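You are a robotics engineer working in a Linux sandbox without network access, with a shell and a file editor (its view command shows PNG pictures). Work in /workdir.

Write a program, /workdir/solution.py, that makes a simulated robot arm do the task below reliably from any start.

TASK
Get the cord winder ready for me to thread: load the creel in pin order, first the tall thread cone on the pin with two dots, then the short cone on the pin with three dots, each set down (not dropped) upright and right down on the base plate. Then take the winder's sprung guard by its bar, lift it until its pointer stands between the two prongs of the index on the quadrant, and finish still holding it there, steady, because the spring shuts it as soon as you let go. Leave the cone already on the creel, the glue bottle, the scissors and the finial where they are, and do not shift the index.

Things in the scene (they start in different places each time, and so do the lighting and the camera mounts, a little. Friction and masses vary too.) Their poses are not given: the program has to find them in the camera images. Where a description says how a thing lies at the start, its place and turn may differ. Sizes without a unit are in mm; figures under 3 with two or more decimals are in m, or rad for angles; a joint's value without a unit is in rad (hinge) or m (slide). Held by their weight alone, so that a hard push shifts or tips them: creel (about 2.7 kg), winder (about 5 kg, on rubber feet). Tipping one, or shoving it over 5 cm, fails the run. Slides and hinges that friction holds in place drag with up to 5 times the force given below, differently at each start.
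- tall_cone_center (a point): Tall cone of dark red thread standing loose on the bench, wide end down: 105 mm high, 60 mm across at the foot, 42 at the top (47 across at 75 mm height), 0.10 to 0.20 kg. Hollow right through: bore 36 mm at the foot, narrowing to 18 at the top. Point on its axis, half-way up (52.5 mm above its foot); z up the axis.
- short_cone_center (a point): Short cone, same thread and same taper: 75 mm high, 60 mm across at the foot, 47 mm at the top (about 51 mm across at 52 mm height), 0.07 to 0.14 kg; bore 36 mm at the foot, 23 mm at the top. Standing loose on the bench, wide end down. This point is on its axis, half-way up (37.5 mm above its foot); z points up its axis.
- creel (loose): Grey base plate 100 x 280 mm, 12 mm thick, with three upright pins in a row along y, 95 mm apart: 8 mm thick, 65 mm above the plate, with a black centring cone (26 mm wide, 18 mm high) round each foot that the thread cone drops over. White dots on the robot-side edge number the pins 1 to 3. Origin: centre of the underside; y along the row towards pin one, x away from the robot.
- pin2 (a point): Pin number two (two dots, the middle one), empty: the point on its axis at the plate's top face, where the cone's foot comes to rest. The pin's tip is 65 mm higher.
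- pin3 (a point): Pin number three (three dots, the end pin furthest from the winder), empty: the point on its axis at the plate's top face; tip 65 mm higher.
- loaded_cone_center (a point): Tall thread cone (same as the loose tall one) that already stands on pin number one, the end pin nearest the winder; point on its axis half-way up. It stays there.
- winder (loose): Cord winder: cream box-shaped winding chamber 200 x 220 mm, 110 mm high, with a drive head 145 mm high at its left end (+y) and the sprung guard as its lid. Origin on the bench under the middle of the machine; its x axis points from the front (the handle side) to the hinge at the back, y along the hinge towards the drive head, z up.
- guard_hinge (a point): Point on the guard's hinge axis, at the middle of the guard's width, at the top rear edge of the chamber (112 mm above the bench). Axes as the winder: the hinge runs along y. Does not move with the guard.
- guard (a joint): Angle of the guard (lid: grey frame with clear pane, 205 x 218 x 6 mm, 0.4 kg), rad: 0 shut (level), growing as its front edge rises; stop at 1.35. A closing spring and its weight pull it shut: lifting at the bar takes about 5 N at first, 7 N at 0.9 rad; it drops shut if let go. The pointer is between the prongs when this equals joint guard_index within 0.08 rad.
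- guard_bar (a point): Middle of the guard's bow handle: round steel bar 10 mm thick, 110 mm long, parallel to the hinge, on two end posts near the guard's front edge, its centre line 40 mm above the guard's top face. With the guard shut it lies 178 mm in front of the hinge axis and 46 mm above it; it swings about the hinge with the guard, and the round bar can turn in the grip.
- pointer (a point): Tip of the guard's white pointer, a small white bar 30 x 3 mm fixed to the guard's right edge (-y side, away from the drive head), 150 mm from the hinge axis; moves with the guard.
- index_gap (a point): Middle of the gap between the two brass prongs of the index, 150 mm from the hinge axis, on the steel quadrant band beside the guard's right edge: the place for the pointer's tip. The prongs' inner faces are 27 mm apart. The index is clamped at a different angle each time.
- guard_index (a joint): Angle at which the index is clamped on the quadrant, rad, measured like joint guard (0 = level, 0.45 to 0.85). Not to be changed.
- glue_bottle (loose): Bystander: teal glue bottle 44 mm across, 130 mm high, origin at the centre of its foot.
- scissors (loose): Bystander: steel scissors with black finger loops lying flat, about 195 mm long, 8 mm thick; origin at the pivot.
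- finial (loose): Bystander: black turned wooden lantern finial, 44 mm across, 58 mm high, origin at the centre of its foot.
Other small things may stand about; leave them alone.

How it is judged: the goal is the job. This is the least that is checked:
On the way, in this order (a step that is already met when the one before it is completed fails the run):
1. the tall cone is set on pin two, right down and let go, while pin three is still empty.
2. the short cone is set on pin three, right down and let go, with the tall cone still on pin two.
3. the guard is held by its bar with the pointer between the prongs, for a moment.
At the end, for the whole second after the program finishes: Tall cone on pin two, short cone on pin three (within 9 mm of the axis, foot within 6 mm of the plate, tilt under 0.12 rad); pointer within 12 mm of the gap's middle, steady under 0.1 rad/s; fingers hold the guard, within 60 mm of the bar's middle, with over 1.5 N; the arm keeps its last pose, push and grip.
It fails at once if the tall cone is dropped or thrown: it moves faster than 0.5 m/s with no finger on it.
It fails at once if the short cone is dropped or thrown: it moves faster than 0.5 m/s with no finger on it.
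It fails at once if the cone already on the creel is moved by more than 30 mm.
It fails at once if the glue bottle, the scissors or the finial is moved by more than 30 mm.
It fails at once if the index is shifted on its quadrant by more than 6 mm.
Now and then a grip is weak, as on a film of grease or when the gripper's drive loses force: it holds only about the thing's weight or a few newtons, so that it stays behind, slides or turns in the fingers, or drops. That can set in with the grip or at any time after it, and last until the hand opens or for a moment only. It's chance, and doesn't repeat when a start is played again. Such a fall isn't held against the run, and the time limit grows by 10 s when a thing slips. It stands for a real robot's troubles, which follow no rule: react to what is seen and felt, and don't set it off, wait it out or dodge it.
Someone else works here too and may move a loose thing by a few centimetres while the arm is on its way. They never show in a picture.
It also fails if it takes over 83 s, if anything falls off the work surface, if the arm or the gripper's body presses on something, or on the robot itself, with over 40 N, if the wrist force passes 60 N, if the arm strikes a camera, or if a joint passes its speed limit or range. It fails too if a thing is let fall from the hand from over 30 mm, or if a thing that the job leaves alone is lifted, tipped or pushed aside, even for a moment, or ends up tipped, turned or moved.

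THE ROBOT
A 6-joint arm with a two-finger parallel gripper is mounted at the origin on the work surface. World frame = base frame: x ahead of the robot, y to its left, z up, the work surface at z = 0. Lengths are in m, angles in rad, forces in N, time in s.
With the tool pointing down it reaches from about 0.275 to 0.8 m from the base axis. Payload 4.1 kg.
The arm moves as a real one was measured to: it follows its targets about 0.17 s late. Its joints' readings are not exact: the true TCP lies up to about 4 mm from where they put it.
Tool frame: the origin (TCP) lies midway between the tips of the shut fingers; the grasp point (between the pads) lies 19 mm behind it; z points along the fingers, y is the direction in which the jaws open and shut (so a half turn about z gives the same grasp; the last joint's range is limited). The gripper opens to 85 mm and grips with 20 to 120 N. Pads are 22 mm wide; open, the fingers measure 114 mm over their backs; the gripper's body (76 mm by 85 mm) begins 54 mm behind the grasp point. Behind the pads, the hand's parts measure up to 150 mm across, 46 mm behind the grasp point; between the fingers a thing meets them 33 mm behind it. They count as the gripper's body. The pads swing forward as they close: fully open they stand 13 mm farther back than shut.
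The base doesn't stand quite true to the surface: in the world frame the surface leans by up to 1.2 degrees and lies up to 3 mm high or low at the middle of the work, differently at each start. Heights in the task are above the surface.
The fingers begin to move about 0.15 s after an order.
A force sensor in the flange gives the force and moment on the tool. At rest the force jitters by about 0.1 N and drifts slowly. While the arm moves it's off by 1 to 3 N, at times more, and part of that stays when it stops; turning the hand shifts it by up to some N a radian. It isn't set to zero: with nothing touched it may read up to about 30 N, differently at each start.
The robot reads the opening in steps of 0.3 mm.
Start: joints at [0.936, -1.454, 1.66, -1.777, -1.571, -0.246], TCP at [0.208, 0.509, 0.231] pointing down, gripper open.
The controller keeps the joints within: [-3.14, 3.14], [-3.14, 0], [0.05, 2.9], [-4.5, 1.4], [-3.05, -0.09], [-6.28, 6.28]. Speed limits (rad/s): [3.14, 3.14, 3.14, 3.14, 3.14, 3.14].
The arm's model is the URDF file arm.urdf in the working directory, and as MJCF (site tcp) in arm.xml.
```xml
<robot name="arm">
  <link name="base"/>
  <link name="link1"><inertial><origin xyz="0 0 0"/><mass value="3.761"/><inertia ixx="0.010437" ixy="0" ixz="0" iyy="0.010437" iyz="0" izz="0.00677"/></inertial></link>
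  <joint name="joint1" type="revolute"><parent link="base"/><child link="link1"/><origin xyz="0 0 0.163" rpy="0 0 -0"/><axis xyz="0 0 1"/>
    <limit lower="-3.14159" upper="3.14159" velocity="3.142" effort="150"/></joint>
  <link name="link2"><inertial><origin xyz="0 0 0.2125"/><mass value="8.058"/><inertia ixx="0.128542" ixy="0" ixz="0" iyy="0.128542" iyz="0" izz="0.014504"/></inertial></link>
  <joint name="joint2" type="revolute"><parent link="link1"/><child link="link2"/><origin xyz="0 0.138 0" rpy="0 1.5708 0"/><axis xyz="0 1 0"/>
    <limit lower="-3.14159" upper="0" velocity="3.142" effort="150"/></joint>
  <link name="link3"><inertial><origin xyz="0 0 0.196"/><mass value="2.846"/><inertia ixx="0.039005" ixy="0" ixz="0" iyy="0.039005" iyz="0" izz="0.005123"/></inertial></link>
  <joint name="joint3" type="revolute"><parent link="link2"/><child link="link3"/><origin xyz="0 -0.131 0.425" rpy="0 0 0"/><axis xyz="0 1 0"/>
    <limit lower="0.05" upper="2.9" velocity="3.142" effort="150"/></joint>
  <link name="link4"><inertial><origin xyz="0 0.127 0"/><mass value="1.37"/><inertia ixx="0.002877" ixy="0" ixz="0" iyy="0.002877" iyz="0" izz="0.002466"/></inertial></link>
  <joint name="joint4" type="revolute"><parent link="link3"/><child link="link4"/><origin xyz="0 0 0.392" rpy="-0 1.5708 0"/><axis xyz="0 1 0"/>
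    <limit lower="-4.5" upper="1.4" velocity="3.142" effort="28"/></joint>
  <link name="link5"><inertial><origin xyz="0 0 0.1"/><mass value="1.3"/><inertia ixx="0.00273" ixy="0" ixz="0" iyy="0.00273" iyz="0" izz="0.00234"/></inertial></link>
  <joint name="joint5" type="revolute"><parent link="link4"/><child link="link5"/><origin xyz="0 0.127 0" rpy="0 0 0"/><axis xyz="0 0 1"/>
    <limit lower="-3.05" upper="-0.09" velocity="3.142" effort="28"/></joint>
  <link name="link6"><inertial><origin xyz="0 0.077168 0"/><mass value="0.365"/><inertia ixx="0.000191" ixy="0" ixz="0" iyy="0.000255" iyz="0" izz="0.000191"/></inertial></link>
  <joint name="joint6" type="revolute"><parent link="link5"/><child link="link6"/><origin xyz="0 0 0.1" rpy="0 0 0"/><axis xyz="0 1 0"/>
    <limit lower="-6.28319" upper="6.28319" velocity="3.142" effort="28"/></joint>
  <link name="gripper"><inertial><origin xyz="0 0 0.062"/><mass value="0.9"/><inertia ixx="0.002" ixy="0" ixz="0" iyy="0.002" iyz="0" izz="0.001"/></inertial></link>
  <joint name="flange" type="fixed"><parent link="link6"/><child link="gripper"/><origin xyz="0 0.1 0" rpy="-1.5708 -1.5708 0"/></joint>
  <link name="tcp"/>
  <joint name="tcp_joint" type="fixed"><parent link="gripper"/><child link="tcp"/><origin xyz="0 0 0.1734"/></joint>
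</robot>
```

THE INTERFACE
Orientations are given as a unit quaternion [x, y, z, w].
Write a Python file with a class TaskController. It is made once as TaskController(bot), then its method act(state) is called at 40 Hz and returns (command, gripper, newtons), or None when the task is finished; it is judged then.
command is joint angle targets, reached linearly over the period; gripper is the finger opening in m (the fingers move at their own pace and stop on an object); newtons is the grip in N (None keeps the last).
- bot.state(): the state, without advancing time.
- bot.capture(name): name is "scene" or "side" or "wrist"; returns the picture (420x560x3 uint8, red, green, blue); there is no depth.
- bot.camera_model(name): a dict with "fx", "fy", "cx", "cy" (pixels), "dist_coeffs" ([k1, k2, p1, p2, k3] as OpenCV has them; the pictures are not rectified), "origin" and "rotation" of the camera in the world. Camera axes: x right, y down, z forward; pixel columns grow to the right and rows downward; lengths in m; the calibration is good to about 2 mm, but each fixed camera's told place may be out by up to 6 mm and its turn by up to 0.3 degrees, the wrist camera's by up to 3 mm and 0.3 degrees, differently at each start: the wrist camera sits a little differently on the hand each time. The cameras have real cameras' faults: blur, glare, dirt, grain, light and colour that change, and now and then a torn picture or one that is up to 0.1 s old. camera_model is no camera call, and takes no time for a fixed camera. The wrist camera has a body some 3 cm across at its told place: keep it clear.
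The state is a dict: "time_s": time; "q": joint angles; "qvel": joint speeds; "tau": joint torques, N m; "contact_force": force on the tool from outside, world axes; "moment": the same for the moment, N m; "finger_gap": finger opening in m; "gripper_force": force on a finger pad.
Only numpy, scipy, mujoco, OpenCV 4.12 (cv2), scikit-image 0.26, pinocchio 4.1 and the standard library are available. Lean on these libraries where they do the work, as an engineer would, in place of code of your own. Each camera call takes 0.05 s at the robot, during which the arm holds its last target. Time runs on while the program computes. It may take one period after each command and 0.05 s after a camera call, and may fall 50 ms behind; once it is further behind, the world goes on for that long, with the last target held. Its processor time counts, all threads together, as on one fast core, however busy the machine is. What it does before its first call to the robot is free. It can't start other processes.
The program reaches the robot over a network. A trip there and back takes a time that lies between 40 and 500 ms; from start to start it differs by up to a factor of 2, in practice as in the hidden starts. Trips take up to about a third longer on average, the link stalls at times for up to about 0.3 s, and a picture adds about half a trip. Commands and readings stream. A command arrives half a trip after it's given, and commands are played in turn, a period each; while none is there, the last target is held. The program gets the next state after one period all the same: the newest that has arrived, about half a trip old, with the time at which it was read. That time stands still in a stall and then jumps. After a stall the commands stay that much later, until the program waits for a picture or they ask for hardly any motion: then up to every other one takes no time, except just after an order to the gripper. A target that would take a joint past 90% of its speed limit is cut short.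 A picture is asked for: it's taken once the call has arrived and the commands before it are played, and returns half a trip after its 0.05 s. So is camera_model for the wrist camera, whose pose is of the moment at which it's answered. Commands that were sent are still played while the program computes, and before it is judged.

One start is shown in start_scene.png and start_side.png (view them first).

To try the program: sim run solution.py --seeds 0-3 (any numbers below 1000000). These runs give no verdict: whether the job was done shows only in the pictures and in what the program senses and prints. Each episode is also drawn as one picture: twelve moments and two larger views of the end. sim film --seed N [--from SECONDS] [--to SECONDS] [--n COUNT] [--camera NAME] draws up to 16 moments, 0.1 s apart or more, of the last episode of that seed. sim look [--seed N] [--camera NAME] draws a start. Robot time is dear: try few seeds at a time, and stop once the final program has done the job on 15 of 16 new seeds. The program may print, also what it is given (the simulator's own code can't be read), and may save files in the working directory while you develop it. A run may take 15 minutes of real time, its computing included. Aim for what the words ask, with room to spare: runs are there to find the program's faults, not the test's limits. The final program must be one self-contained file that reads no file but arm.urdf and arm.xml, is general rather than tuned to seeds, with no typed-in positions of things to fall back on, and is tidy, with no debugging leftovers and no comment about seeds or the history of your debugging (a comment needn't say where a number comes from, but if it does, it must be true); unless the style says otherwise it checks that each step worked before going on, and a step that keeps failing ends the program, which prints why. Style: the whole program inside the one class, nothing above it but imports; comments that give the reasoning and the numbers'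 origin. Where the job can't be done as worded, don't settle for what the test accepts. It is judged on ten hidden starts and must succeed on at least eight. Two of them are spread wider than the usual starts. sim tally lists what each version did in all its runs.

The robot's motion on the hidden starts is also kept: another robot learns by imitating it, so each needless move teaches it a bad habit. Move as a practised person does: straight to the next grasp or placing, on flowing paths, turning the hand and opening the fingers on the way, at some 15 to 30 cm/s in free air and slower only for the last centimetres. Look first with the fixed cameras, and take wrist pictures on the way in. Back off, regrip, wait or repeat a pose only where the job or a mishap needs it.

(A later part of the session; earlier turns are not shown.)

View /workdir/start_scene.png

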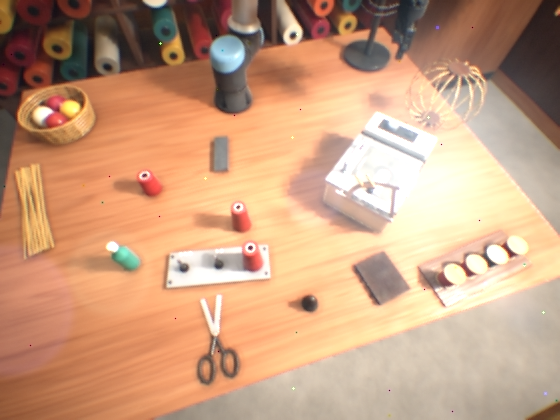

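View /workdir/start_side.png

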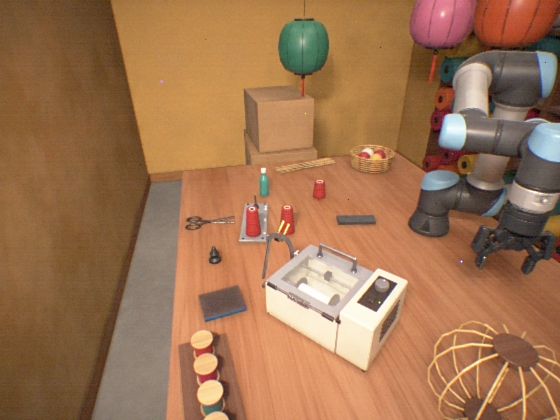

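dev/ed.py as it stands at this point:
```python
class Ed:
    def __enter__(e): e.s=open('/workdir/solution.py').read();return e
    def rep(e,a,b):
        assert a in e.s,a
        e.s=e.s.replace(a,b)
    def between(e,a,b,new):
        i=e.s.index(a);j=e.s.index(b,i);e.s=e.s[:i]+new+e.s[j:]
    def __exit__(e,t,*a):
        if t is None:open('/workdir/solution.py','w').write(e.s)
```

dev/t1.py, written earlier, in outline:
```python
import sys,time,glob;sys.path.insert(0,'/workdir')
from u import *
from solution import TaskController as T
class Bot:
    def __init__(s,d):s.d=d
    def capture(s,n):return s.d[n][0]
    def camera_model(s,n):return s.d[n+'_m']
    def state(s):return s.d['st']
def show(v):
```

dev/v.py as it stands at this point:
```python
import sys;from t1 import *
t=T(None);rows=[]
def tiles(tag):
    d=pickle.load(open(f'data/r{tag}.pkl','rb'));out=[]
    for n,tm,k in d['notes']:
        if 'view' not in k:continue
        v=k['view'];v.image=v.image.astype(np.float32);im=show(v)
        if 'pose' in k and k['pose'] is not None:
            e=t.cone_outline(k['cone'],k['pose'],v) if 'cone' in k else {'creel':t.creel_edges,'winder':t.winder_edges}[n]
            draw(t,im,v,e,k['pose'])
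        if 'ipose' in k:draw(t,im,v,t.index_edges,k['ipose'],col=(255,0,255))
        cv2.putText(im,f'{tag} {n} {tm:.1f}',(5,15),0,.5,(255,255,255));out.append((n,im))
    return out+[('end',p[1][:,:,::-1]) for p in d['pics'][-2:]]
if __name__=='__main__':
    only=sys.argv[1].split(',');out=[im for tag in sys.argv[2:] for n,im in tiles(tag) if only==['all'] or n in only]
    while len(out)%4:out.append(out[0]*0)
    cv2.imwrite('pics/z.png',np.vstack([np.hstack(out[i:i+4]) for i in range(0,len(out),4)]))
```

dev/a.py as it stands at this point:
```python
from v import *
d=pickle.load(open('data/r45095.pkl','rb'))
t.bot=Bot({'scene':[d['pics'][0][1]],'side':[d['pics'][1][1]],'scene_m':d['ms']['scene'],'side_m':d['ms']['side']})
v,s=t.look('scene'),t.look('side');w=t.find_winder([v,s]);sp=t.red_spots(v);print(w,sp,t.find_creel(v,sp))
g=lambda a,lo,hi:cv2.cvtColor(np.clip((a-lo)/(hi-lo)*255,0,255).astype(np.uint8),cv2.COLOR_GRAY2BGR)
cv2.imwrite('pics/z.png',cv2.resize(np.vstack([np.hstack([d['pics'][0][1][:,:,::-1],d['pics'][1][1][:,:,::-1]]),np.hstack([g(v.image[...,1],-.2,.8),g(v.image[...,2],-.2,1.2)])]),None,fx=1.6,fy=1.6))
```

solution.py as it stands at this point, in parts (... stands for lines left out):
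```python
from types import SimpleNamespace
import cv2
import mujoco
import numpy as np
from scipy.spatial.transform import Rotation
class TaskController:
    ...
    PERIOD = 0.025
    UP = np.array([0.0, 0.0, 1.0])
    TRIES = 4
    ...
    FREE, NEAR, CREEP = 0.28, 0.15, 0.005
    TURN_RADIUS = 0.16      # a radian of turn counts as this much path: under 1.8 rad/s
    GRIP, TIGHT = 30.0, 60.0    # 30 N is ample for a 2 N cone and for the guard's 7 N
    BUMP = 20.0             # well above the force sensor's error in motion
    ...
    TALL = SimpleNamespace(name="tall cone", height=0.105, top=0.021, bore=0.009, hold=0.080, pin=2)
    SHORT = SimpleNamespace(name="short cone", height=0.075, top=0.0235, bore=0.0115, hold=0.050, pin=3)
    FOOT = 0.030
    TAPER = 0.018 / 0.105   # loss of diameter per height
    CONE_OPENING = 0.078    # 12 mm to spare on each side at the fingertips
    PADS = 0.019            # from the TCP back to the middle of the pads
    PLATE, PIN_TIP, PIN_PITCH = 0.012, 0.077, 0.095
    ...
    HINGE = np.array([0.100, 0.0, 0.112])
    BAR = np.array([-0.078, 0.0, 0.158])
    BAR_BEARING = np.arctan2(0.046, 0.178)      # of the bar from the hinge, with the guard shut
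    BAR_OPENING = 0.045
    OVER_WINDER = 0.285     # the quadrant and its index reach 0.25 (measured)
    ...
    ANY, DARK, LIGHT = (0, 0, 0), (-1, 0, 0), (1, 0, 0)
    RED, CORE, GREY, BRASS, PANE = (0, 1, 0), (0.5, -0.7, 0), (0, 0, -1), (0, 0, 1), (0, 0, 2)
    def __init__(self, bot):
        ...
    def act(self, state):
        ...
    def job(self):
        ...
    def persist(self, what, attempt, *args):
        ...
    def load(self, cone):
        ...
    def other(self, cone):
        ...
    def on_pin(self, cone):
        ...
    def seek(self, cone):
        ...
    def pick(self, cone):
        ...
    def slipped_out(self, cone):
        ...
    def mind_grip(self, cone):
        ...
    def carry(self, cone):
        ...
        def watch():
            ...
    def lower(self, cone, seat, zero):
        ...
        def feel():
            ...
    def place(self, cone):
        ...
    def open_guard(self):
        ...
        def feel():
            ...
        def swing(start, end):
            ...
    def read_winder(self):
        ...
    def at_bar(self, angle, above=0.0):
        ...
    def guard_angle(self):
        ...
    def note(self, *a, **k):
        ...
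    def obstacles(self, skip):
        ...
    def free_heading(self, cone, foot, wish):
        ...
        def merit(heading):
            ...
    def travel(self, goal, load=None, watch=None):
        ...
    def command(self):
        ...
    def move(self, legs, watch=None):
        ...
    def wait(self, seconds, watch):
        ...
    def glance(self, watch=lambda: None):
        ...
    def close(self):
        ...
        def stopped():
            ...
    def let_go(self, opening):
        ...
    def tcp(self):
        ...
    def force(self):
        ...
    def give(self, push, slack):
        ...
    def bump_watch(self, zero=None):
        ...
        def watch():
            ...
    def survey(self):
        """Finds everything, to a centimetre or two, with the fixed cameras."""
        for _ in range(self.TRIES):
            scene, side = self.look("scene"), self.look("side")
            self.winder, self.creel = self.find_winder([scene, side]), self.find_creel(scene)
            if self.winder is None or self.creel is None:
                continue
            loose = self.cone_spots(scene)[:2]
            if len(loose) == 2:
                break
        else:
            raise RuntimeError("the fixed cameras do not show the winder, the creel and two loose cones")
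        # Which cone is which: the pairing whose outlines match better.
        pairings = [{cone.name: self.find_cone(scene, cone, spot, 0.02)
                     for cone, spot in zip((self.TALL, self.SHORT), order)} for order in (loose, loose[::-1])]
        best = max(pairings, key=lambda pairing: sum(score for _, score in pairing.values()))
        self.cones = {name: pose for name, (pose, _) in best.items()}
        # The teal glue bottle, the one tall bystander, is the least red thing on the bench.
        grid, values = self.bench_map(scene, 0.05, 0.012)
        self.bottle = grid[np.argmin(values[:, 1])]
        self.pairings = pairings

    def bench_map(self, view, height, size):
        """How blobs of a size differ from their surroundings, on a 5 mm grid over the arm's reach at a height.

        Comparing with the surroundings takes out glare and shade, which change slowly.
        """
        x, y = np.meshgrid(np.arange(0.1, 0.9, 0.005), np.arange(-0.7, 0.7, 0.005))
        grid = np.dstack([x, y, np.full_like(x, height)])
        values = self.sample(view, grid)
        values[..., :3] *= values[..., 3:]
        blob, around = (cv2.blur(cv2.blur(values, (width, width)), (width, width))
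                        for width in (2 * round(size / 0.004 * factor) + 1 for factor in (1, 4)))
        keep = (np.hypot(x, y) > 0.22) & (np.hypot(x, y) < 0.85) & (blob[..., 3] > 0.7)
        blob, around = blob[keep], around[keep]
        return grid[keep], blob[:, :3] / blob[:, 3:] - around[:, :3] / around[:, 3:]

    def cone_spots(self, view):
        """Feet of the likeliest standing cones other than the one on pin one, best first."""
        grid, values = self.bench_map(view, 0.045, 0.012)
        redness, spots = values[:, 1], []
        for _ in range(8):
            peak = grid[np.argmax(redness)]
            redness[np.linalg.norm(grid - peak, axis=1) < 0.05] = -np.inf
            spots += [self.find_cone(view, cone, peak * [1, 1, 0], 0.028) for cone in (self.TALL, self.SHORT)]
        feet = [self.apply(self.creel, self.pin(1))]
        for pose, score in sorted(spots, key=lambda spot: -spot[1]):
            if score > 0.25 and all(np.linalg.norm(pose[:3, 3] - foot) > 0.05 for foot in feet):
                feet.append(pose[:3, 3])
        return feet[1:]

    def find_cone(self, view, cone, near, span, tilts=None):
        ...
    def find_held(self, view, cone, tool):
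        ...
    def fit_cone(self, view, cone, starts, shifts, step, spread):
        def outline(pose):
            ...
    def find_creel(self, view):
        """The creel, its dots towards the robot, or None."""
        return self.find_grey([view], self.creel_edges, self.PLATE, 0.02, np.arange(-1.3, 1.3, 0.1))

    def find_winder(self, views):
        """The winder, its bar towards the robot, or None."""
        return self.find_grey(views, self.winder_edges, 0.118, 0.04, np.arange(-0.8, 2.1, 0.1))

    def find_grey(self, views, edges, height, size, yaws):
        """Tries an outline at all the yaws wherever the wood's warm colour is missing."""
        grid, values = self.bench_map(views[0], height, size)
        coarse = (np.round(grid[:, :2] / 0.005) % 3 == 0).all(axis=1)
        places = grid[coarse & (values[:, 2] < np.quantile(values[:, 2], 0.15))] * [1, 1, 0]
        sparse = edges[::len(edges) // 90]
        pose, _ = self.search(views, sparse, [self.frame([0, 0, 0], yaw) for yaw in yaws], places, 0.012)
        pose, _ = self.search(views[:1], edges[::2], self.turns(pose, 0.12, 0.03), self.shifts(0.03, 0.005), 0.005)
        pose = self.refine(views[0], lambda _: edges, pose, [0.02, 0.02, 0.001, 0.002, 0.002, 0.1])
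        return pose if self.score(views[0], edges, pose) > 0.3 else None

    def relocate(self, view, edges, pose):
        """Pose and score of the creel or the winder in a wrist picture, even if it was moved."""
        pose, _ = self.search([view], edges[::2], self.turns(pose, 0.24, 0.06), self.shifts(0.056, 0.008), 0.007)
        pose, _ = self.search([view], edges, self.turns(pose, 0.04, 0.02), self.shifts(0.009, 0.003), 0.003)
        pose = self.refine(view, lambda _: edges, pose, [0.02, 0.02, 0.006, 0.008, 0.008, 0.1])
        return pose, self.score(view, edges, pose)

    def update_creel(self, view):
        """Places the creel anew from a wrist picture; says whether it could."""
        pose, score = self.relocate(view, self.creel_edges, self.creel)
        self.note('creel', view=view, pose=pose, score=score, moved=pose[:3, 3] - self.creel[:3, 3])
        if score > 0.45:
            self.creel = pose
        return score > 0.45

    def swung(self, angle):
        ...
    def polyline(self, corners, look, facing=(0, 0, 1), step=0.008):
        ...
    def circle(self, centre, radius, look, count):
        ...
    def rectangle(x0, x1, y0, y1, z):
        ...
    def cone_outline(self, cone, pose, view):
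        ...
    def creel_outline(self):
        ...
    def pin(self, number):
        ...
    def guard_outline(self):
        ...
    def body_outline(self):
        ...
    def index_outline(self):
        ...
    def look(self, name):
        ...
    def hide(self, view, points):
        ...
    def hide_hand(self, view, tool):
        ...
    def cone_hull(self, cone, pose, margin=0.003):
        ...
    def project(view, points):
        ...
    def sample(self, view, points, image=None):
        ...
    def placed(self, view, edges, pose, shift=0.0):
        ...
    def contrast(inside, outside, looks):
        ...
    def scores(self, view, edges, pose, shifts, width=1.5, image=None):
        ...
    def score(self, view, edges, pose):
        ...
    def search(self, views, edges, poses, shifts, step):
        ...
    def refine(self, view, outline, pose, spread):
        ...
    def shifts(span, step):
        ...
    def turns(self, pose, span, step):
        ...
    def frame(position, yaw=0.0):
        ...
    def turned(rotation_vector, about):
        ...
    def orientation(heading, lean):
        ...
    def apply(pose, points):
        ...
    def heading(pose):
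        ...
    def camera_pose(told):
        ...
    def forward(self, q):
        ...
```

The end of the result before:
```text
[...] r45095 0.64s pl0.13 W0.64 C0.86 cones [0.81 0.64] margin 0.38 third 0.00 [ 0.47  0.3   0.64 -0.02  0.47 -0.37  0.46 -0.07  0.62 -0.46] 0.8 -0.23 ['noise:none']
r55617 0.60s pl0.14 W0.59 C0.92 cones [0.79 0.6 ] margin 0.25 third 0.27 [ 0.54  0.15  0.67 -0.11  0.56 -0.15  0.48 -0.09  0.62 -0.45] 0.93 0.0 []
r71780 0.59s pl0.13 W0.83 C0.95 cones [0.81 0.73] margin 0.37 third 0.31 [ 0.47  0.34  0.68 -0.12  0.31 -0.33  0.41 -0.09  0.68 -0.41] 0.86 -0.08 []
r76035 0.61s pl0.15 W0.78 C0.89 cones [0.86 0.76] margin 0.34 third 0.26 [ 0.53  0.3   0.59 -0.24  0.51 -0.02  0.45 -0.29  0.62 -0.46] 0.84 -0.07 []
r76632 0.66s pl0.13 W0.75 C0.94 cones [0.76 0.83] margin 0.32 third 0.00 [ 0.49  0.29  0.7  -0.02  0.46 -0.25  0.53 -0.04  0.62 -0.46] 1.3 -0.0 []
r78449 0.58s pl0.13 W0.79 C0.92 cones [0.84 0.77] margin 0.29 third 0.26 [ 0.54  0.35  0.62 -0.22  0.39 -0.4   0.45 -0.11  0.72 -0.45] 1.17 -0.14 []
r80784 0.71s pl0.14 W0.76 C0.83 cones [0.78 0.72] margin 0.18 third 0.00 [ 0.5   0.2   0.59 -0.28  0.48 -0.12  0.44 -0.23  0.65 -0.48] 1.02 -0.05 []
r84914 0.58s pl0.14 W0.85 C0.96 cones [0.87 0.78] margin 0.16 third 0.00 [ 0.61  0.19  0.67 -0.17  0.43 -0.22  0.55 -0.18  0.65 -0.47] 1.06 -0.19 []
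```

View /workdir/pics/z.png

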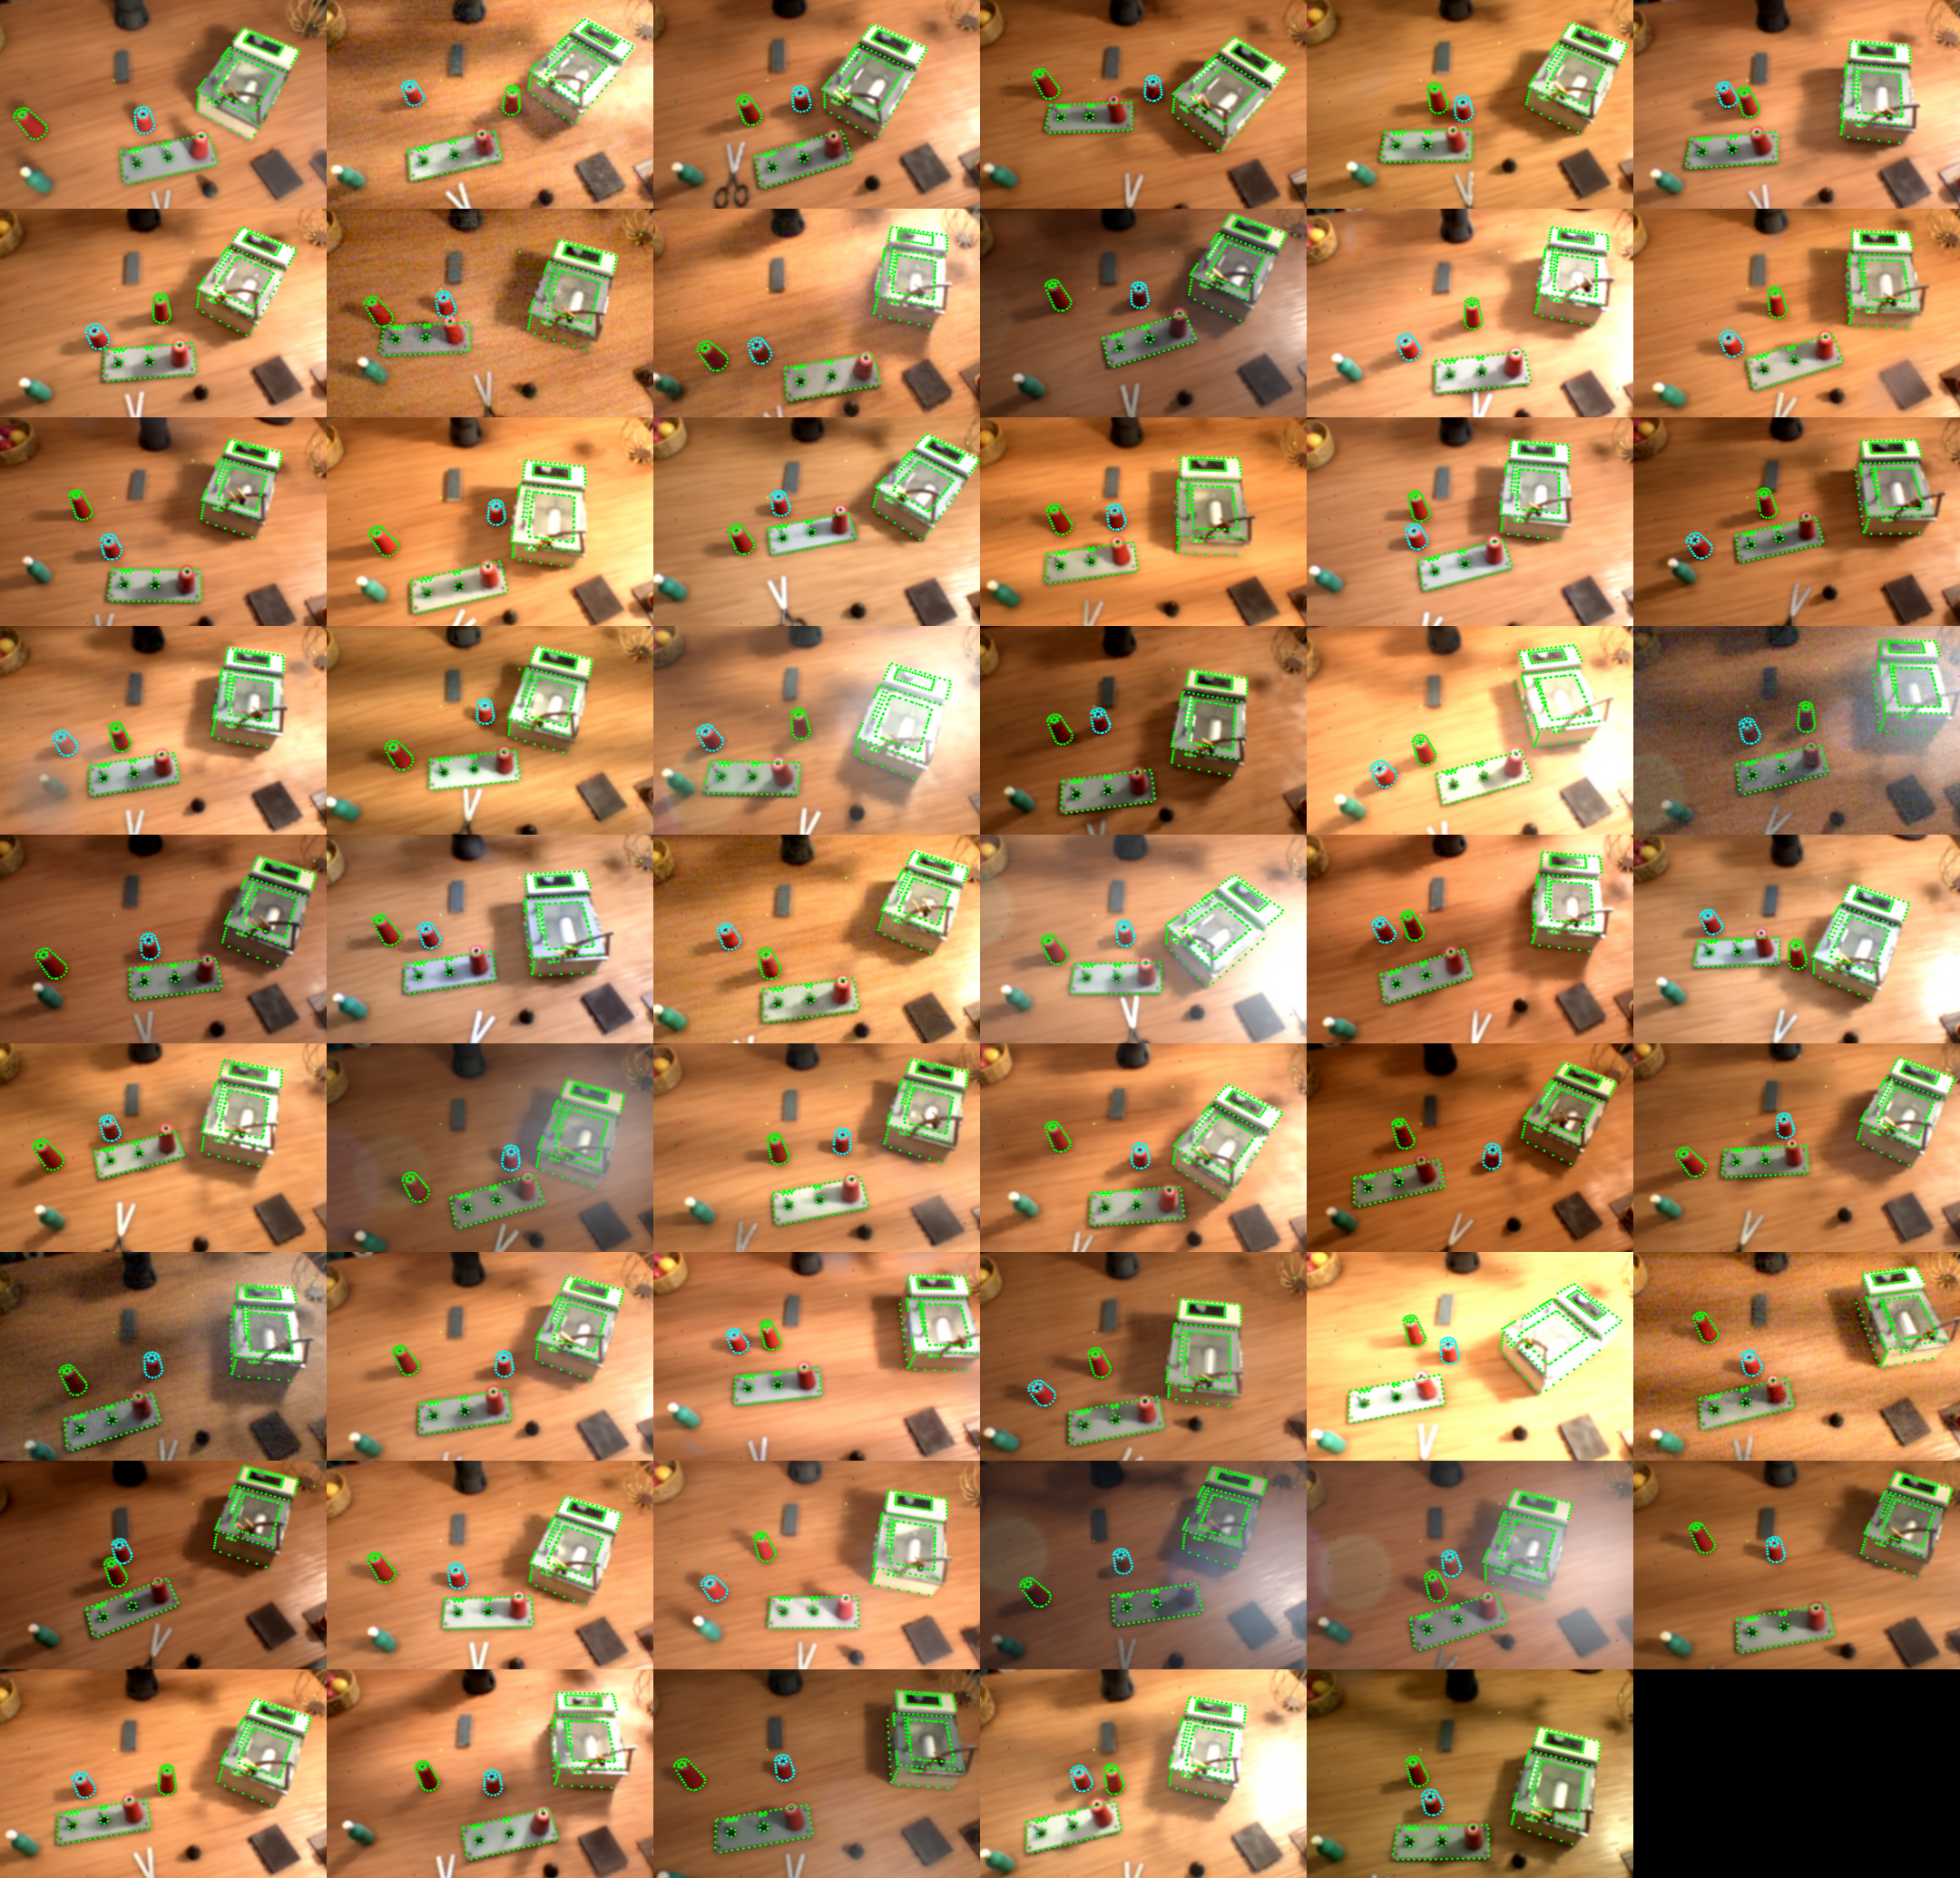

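```bash
cd /workdir; cat > dev/e5.py <<'E'
from ed import Ed
with Ed() as e:
    e.between("    def find_grey(","    def relocate(",'''    def find_grey(self, views, edges, height, size, yaws):
        """Tries an outline at all the yaws wherever the wood's warm colour is missing.

        Glare may blind one camera, so each proposes places, and the one that sees best decides.
        """
        maps = [self.bench_map(view, height, size) for view in views]
        grid = maps[0][0]
        grey = np.any([values[:, 2] < np.quantile(values[:, 2], 0.12) for _, values in maps], axis=0)
        places = grid[grey & (np.round(grid[:, :2] / 0.005) % 3 == 0).all(axis=1)] * [1, 1, 0]
        rough, _ = self.search(views, edges[::len(edges) // 90], [self.frame([0, 0, 0], yaw) for yaw in yaws], places, 0.012)
        best, best_score = None, 0.4
        for view in views:
            pose, _ = self.search([view], edges[::2], self.turns(rough, 0.12, 0.03), self.shifts(0.03, 0.005), 0.005)
            pose = self.refine(view, lambda _: edges, pose, [0.02, 0.02, 0.001, 0.002, 0.002, 0.1])
            score = self.score(view, edges, pose)
            if score > best_score:
                best, best_score = pose, score
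            if score > 0.55:
                break
        return best

''')
    e.between("        keep = (np.hypot(x, y) > 0.22)","    def cone_spots",'''        keep = (np.hypot(x, y) > 0.22) & (np.hypot(x, y) < 0.85)
        blob, around = blob[keep], around[keep]
        means = [part[:, :3] / np.maximum(part[:, 3:], 0.01) for part in (blob, around)]
        return grid[keep], (means[0] - means[1]) * (blob[:, 3:] > 0.7)

''')
    e.rep('''        grid, values = self.bench_map(scene, 0.05, 0.012)
        self.bottle = grid[np.argmin(values[:, 1])]
''','''        (grid, above), (_, aside) = (self.bench_map(view, 0.05, 0.012) for view in (scene, side))
        self.bottle = grid[np.argmin(above[:, 1] + aside[:, 1])]
''')
E
python dev/e5.py; OMP_NUM_THREADS=1 python dev/t2.py | awk '{print}' | grep -E "FAIL|'|s76656|s20873|s31572|s22525"; OMP_NUM_THREADS=1 python - <<'E'
import sys;sys.path.insert(0,'dev')
from t1 import *
d=pickle.load(open('data/s76656.pkl','rb'));cv2.imwrite('pics/z2.png',np.hstack([d['scene'][0],d['side'][0]])[:,:,::-1])
E
```

View /workdir/pics/z2.png

```text
s20873 0.58s pl0.15 W0.80 C0.90 cones [0.83 0.66] margin 0.34 third 0.00 [ 0.48  0.26  0.6  -0.17  0.48 -0.19  0.45 -0.37  0.61 -0.4 ] 1.11 -0.09 ['over:BB']
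s22525 0.64s pl0.13 W0.24 C0.92 cones [0.76 0.78] margin 0.19 third 0.00 [ 0.59  0.21  0.61 -0.28  0.47 -0.11  0.45 -0.4   0.6  -0.47] 0.94 -0.24 []
s31572 0.69s pl0.22 W0.43 C0.80 cones [0.36 0.49] margin 0.13 third 0.00 [ 0.5   0.36  0.63 -0.12  0.48 -0.    0.48 -0.2   0.7  -0.42] 1.3 -0.0 ['veil:none', 'noise:none']
s76656 0.67s pl0.13 W0.16 C0.88 cones [0.63 0.7 ] margin 0.22 third 0.00 [ 0.57  0.24  0.69 -0.09  0.54 -0.    0.52 -0.2   0.59 -0.42] 0.82 -0.17 []
s92643 0.58s pl0.14 W0.60 C0.80 cones [0.75 0.74] margin 0.34 third 0.35 [ 0.52  0.2   0.59 -0.29  0.37 -0.22  0.46 -0.11  0.71 -0.45] 0.46 0.03 ['over:S']
```

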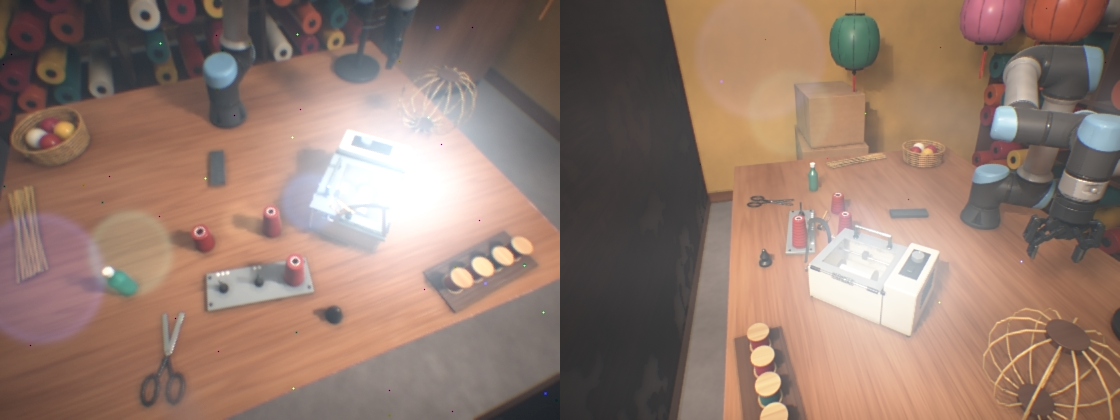

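```bash
cd /workdir; cat > dev/t3.py <<'E'
from t1 import *
from types import SimpleNamespace as NS
rng=np.random.default_rng(0);R={}
yy,xx=np.mgrid[:420,:560]
def glare(im):
    g=np.exp(-((xx-rng.uniform(150,400))**2+(yy-rng.uniform(100,300))**2)/2/130**2)[...,None];return im*.8+20+130*g
deg={'clean':lambda im:im,'veil':lambda im:im*.45+np.array([70,70,80])+rng.normal(0,2,im.shape),'noise':lambda im:im*.6+rng.normal(0,10,im.shape),'over':lambda im:im*1.9,'glare':glare}
for f in sorted(glob.glob('data/r*.pkl')):
    d=pickle.load(open(f,'rb'));W=[p for p in d['pics'] if p[0]=='wrist']
    if f[6:11] in('49097','45944'):continue
    for n,tm,k in d['notes']:
        if n not in('cone','held','creel','winder','seated'):continue
        p=min(W,key=lambda p:abs(p[2]['time_s']-tm))
        if n=='held':held=k
        for dn,fn in deg.items():
            t=T(Bot({'wrist':[np.clip(fn(p[1].astype(float)),0,255).astype(np.uint8)],'st':p[2]}));t.wrist_model=d['ms']['wrist'];t.mount=d['mount'];v=t.look('wrist')
            a=rng.uniform(0,6.28);off=np.array([np.cos(a)*.04,np.sin(a)*.04,rng.uniform(-.012,.012)]);ref=k['pose'];extra=0
            if n=='cone':
                pose,s=t.find_cone(v,k['cone'],ref[:3,3]+off,.06);c=t.SHORT if k['cone'].pin==2 else t.TALL;extra=s-t.find_cone(v,c,pose[:3,3],.02)[1];pt=[0,0,.06]
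            if n=='seated':pose,s=t.find_cone(v,k['cone'],ref[:3,3]+off*.07,.012);pt=[0,0,0]
            if n=='held':t.grip=NS(hang=k['hang']);pose,s=t.find_held(v,k['cone'],t.forward(p[2]['q']));pt=[0,0,0]
            if n=='creel':
                t.hide(v,t.cone_hull(held['cone'],held['pose']));pose,s=t.relocate(v,t.creel_edges,t.frame(off)@ref@t.frame([0,0,0],rng.uniform(-.12,.12)));pt=t.pin(held['cone'].pin)
            if n=='winder':
                pose,s=t.relocate(v,t.winder_edges,t.frame(off)@ref@t.frame([0,0,0],rng.uniform(-.12,.12)));pt=t.BAR;t.winder=pose
                A=np.arange(.38,.92,.005);S=[t.score(v,t.index_edges,t.swung(a)) for a in A];R.setdefault(('index',dn),[]).append((abs(A[np.argmax(S)]-k['index'])*1000,0,max(S),0))
            e=(t.apply(pose,pt)-t.apply(ref,pt))*1000;R.setdefault((n,dn),[]).append((np.hypot(*e[:2]),abs(e[2]),s,extra))
for k in sorted(R):
    a=np.array(R[k]);bad=(a[:,0]>(25 if k[0]=='index' else 3.5))|(a[:,1]>5)
    print(k,len(a),'xy90 %.1f z90 %.1f'%tuple(np.quantile(a[:,:2],.9,axis=0)),'score min %.2f med %.2f'%(a[~bad,2].min(),np.median(a[:,2])),'margin %.2f'%a[:,3].min(),'bad',a[bad][:,:3].round(2).tolist())
E
OMP_NUM_THREADS=1 python dev/t3.py
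```

```text
('cone', 'clean') 40 xy90 0.2 z90 0.4 score min 0.77 med 0.87 margin 0.14 bad []
('cone', 'glare') 40 xy90 0.7 z90 1.3 score min 0.53 med 0.63 margin 0.08 bad []
('cone', 'noise') 40 xy90 1.6 z90 2.7 score min 0.52 med 0.62 margin -0.06 bad [[6.05, 9.02, 0.45], [100.26, 2.73, 0.67]]
('cone', 'over') 40 xy90 0.7 z90 2.2 score min 0.59 med 0.85 margin -0.05 bad [[4.47, 14.47, 0.22]]
('cone', 'veil') 40 xy90 0.8 z90 1.1 score min 0.49 med 0.60 margin 0.05 bad []
('creel', 'clean') 40 xy90 0.7 z90 0.5 score min 0.76 med 0.93 margin 0.00 bad [[3.91, 4.65, 0.58], [101.4, 0.62, 0.87], [88.63, 1.08, 0.83], [95.42, 0.67, 0.77]]
('creel', 'glare') 40 xy90 9.5 z90 1.8 score min 0.39 med 0.65 margin 0.00 bad [[9.16, 8.97, 0.33], [101.71, 2.16, 0.8], [101.6, 1.39, 0.58], [12.46, 0.48, 0.38], [14.35, 0.78, 0.39]]
('creel', 'noise') 40 xy90 0.6 z90 1.0 score min 0.43 med 0.68 margin 0.00 bad [[101.5, 0.27, 0.63]]
('creel', 'over') 40 xy90 95.3 z90 1.4 score min 0.51 med 0.73 margin 0.00 bad [[95.27, 1.3, 0.78], [95.33, 0.2, 0.74], [95.43, 0.18, 0.76], [95.48, 1.01, 0.69], [101.75, 1.34, 0.81], [63.98, 2.33, 0.63]]
('creel', 'veil') 40 xy90 14.0 z90 1.3 score min 0.48 med 0.61 margin 0.00 bad [[13.74, 0.45, 0.39], [88.58, 1.67, 0.61], [88.58, 2.16, 0.5], [13.9, 0.97, 0.36], [14.57, 0.64, 0.31], [101.78, 0.52, 0.7]]
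('held', 'clean') 40 xy90 0.1 z90 0.2 score min 0.70 med 0.82 margin 0.00 bad []
('held', 'glare') 40 xy90 0.2 z90 0.7 score min 0.52 med 0.70 margin 0.00 bad []
('held', 'noise') 40 xy90 1.0 z90 1.7 score min 0.44 med 0.63 margin 0.00 bad []
('held', 'over') 40 xy90 0.5 z90 2.3 score min 0.59 med 0.77 margin 0.00 bad [[6.29, 0.01, 0.65]]
('held', 'veil') 40 xy90 0.4 z90 1.2 score min 0.45 med 0.63 margin 0.00 bad []
('index', 'clean') 20 xy90 56.0 z90 0.0 score min 0.20 med 0.80 margin 0.00 bad [[45.0, 0.0, 0.86], [40.0, 0.0, 0.9], [110.0, 0.0, 0.23], [50.0, 0.0, 0.83], [195.0, 0.0, 0.71]]
('index', 'glare') 20 xy90 106.0 z90 0.0 score min 0.39 med 0.53 margin 0.00 bad [[45.0, 0.0, 0.75], [45.0, 0.0, 0.84], [105.0, 0.0, 0.11], [25.0, 0.0, 0.39], [115.0, 0.0, 0.24], [80.0, 0.0, 0.23], [35.0, 0.0, 0.48], [65.0, 0.0, 0.78], [125.0, 0.0, 0.21], [30.0, 0.0, 0.7], [85.0, 0.0, 0.81], [85.0, 0.0, 0.18], [100.0, 0.0, 0.25]]
('index', 'noise') 20 xy90 101.0 z90 0.0 score min 0.43 med 0.49 margin 0.00 bad [[45.0, 0.0, 0.61], [110.0, 0.0, 0.2], [25.0, 0.0, 0.17], [165.0, 0.0, 0.16], [100.0, 0.0, 0.18], [65.0, 0.0, 0.29], [85.0, 0.0, 0.19], [75.0, 0.0, 0.17], [35.0, 0.0, 0.23], [95.0, 0.0, 0.36]]
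('index', 'over') 20 xy90 197.0 z90 0.0 score min 0.12 med 0.47 margin 0.00 bad [[70.0, 0.0, 0.29], [40.0, 0.0, 0.82], [55.0, 0.0, 0.3], [55.0, 0.0, 0.18], [35.0, 0.0, 0.39], [235.0, 0.0, 0.25], [215.0, 0.0, 0.18], [70.0, 0.0, 0.35], [40.0, 0.0, 0.59], [25.0, 0.0, 0.88], [45.0, 0.0, 0.58], [195.0, 0.0, 0.55], [60.0, 0.0, 0.74], [65.0, 0.0, 0.33]]
('index', 'veil') 20 xy90 90.5 z90 0.0 score min 0.36 med 0.57 margin 0.00 bad [[45.0, 0.0, 0.7], [45.0, 0.0, 0.65], [55.0, 0.0, 0.4], [55.0, 0.0, 0.41], [145.0, 0.0, 0.1], [85.0, 0.0, 0.17], [65.0, 0.0, 0.65], [85.0, 0.0, 0.62], [40.0, 0.0, 0.46], [85.0, 0.0, 0.29], [140.0, 0.0, 0.16], [60.0, 0.0, 0.68]]
('seated', 'clean') 40 xy90 0.5 z90 1.4 score min 0.54 med 0.78 margin 0.00 bad []
('seated', 'glare') 40 xy90 0.8 z90 1.3 score min 0.45 med 0.62 margin 0.00 bad []
('seated', 'noise') 40 xy90 2.0 z90 1.6 score min 0.32 med 0.51 margin 0.00 bad [[3.57, 3.14, 0.47]]
('seated', 'over') 40 xy90 1.6 z90 2.4 score min 0.31 med 0.67 margin 0.00 bad [[4.04, 3.21, 0.56]]
('seated', 'veil') 40 xy90 0.8 z90 1.0 score min 0.36 med 0.54 margin 0.00 bad []
('winder', 'clean') 20 xy90 5.3 z90 2.4 score min 0.72 med 0.80 margin 0.00 bad [[4.41, 1.22, 0.83], [13.57, 11.92, 0.57], [16.37, 11.7, 0.51]]
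('winder', 'glare') 20 xy90 17.5 z90 13.8 score min 0.57 med 0.56 margin 0.00 bad [[3.75, 0.16, 0.73], [15.69, 11.27, 0.46], [8.72, 7.57, 0.5], [17.64, 16.29, 0.46], [17.52, 12.52, 0.48], [7.87, 5.4, 0.52], [4.04, 0.75, 0.54], [17.59, 13.63, 0.47], [3.71, 0.07, 0.7], [4.53, 1.97, 0.55], [16.77, 14.8, 0.48], [14.64, 9.16, 0.5]]
('winder', 'noise') 20 xy90 15.8 z90 12.2 score min 0.56 med 0.57 margin 0.00 bad [[13.97, 11.12, 0.48], [16.16, 13.05, 0.49], [9.34, 4.41, 0.55], [12.19, 11.52, 0.47], [8.77, 2.06, 0.55], [15.8, 12.16, 0.51], [18.01, 14.22, 0.48], [13.4, 8.93, 0.49], [7.21, 2.86, 0.52], [4.08, 1.04, 0.69]]
('winder', 'over') 20 xy90 11.6 z90 7.3 score min 0.42 med 0.63 margin 0.00 bad [[10.01, 3.92, 0.62], [4.56, 1.25, 0.74], [3.57, 1.51, 0.67], [14.31, 11.7, 0.47], [4.19, 3.01, 0.6], [9.98, 0.45, 0.67], [11.2, 6.96, 0.52], [11.3, 9.91, 0.5], [3.91, 0.62, 0.63], [13.93, 3.98, 0.51], [5.04, 2.69, 0.55]]
('winder', 'veil') 20 xy90 16.0 z90 10.5 score min 0.52 med 0.54 margin 0.00 bad [[3.89, 0.43, 0.61], [4.13, 3.98, 0.54], [10.62, 9.88, 0.48], [7.58, 6.06, 0.43], [17.48, 14.5, 0.41], [17.4, 12.04, 0.44], [4.21, 1.01, 0.5], [5.37, 0.92, 0.49], [6.24, 3.52, 0.55], [12.45, 10.3, 0.4], [15.79, 9.75, 0.44]]
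```

```bash
cd /workdir; cat > dev/a.py <<'E'
from v import *
V=[]
for f in sorted(glob.glob('data/r*.pkl')):
    d=pickle.load(open(f,'rb'));N={n:(tm,k) for n,tm,k in d['notes']}
    if 'winder' not in N or '49097' in f:continue
    k=N['winder'][1];v=k['view'];v.image=v.image.astype(np.float32);v.plain=.3;V.append((v,k))
def arc(r,y,a0=.15,a1=1.3):
    a=np.linspace(a0,a1,20);return t.polyline(t.HINGE+np.c_[-r*np.cos(a),y+0*a,r*np.sin(a)],t.ANY,(0,-1,0),1)
rs=np.arange(.112,.146,.001)
for y in(-.122,-.120,-.118,-.116,-.114):print(y,(100*np.array([np.mean([t.score(v,arc(r,y),k['pose']) for v,k in V]) for r in rs])).astype(int))
print((rs*1000).round().astype(int))
out=[]
for v,k in V[:12]:
    im=cv2.resize(np.clip(show(v)*1.3,0,255).astype(np.uint8),None,fx=3,fy=3,interpolation=2);draw(t,im,v,t.index_edges,k['ipose'],3,(255,0,255))
    for r in(.121,.135):draw(t,im,v,arc(r,-.119),k['pose'],3)
    u,w=t.project(v,t.apply(k['pose'],[[0,-.125,.2]]));out.append(cv2.getRectSubPix(im,(660,360),(float(u[0]*3),float(w[0]*3))))
cv2.imwrite('pics/z.png',np.vstack([np.hstack(out[i:i+3]) for i in range(0,12,3)]))
E
python dev/a.py
```

View /workdir/pics/z.png

```text
-0.122 [31 31 30 29 28 28 28 28 29 30 34 40 47 52 55 56 55 51 45 39 34 30 29 31 37 46 53 56 56 54 48 43 41 42]
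-0.12 [28 27 27 27 28 31 36 42 47 52 54 54 52 48 41 34 29 26 28 32 39 47 53 56 55 50 42 37 39 44 48 50 50 48]
-0.118 [32 37 42 47 50 53 53 52 48 43 37 32 28 29 33 38 44 50 54 56 53 47 38 34 38 46 51 54 53 48 41 36 31 28]
-0.116 [51 52 51 48 43 38 32 29 28 31 37 42 47 51 53 53 49 43 37 35 39 47 53 57 57 51 43 35 31 27 23 21 21 21]
-0.114 [40 35 32 31 33 37 42 47 51 53 52 50 45 39 35 35 40 46 51 55 57 53 45 36 30 27 23 21 22 22 22 22 21 19]
[112 113 114 115 116 117 118 119 120 121 122 123 124 125 126 127 128 129 130 131 132 133 134 135 136 137 138 139 140 141 142 143 144 145]
```

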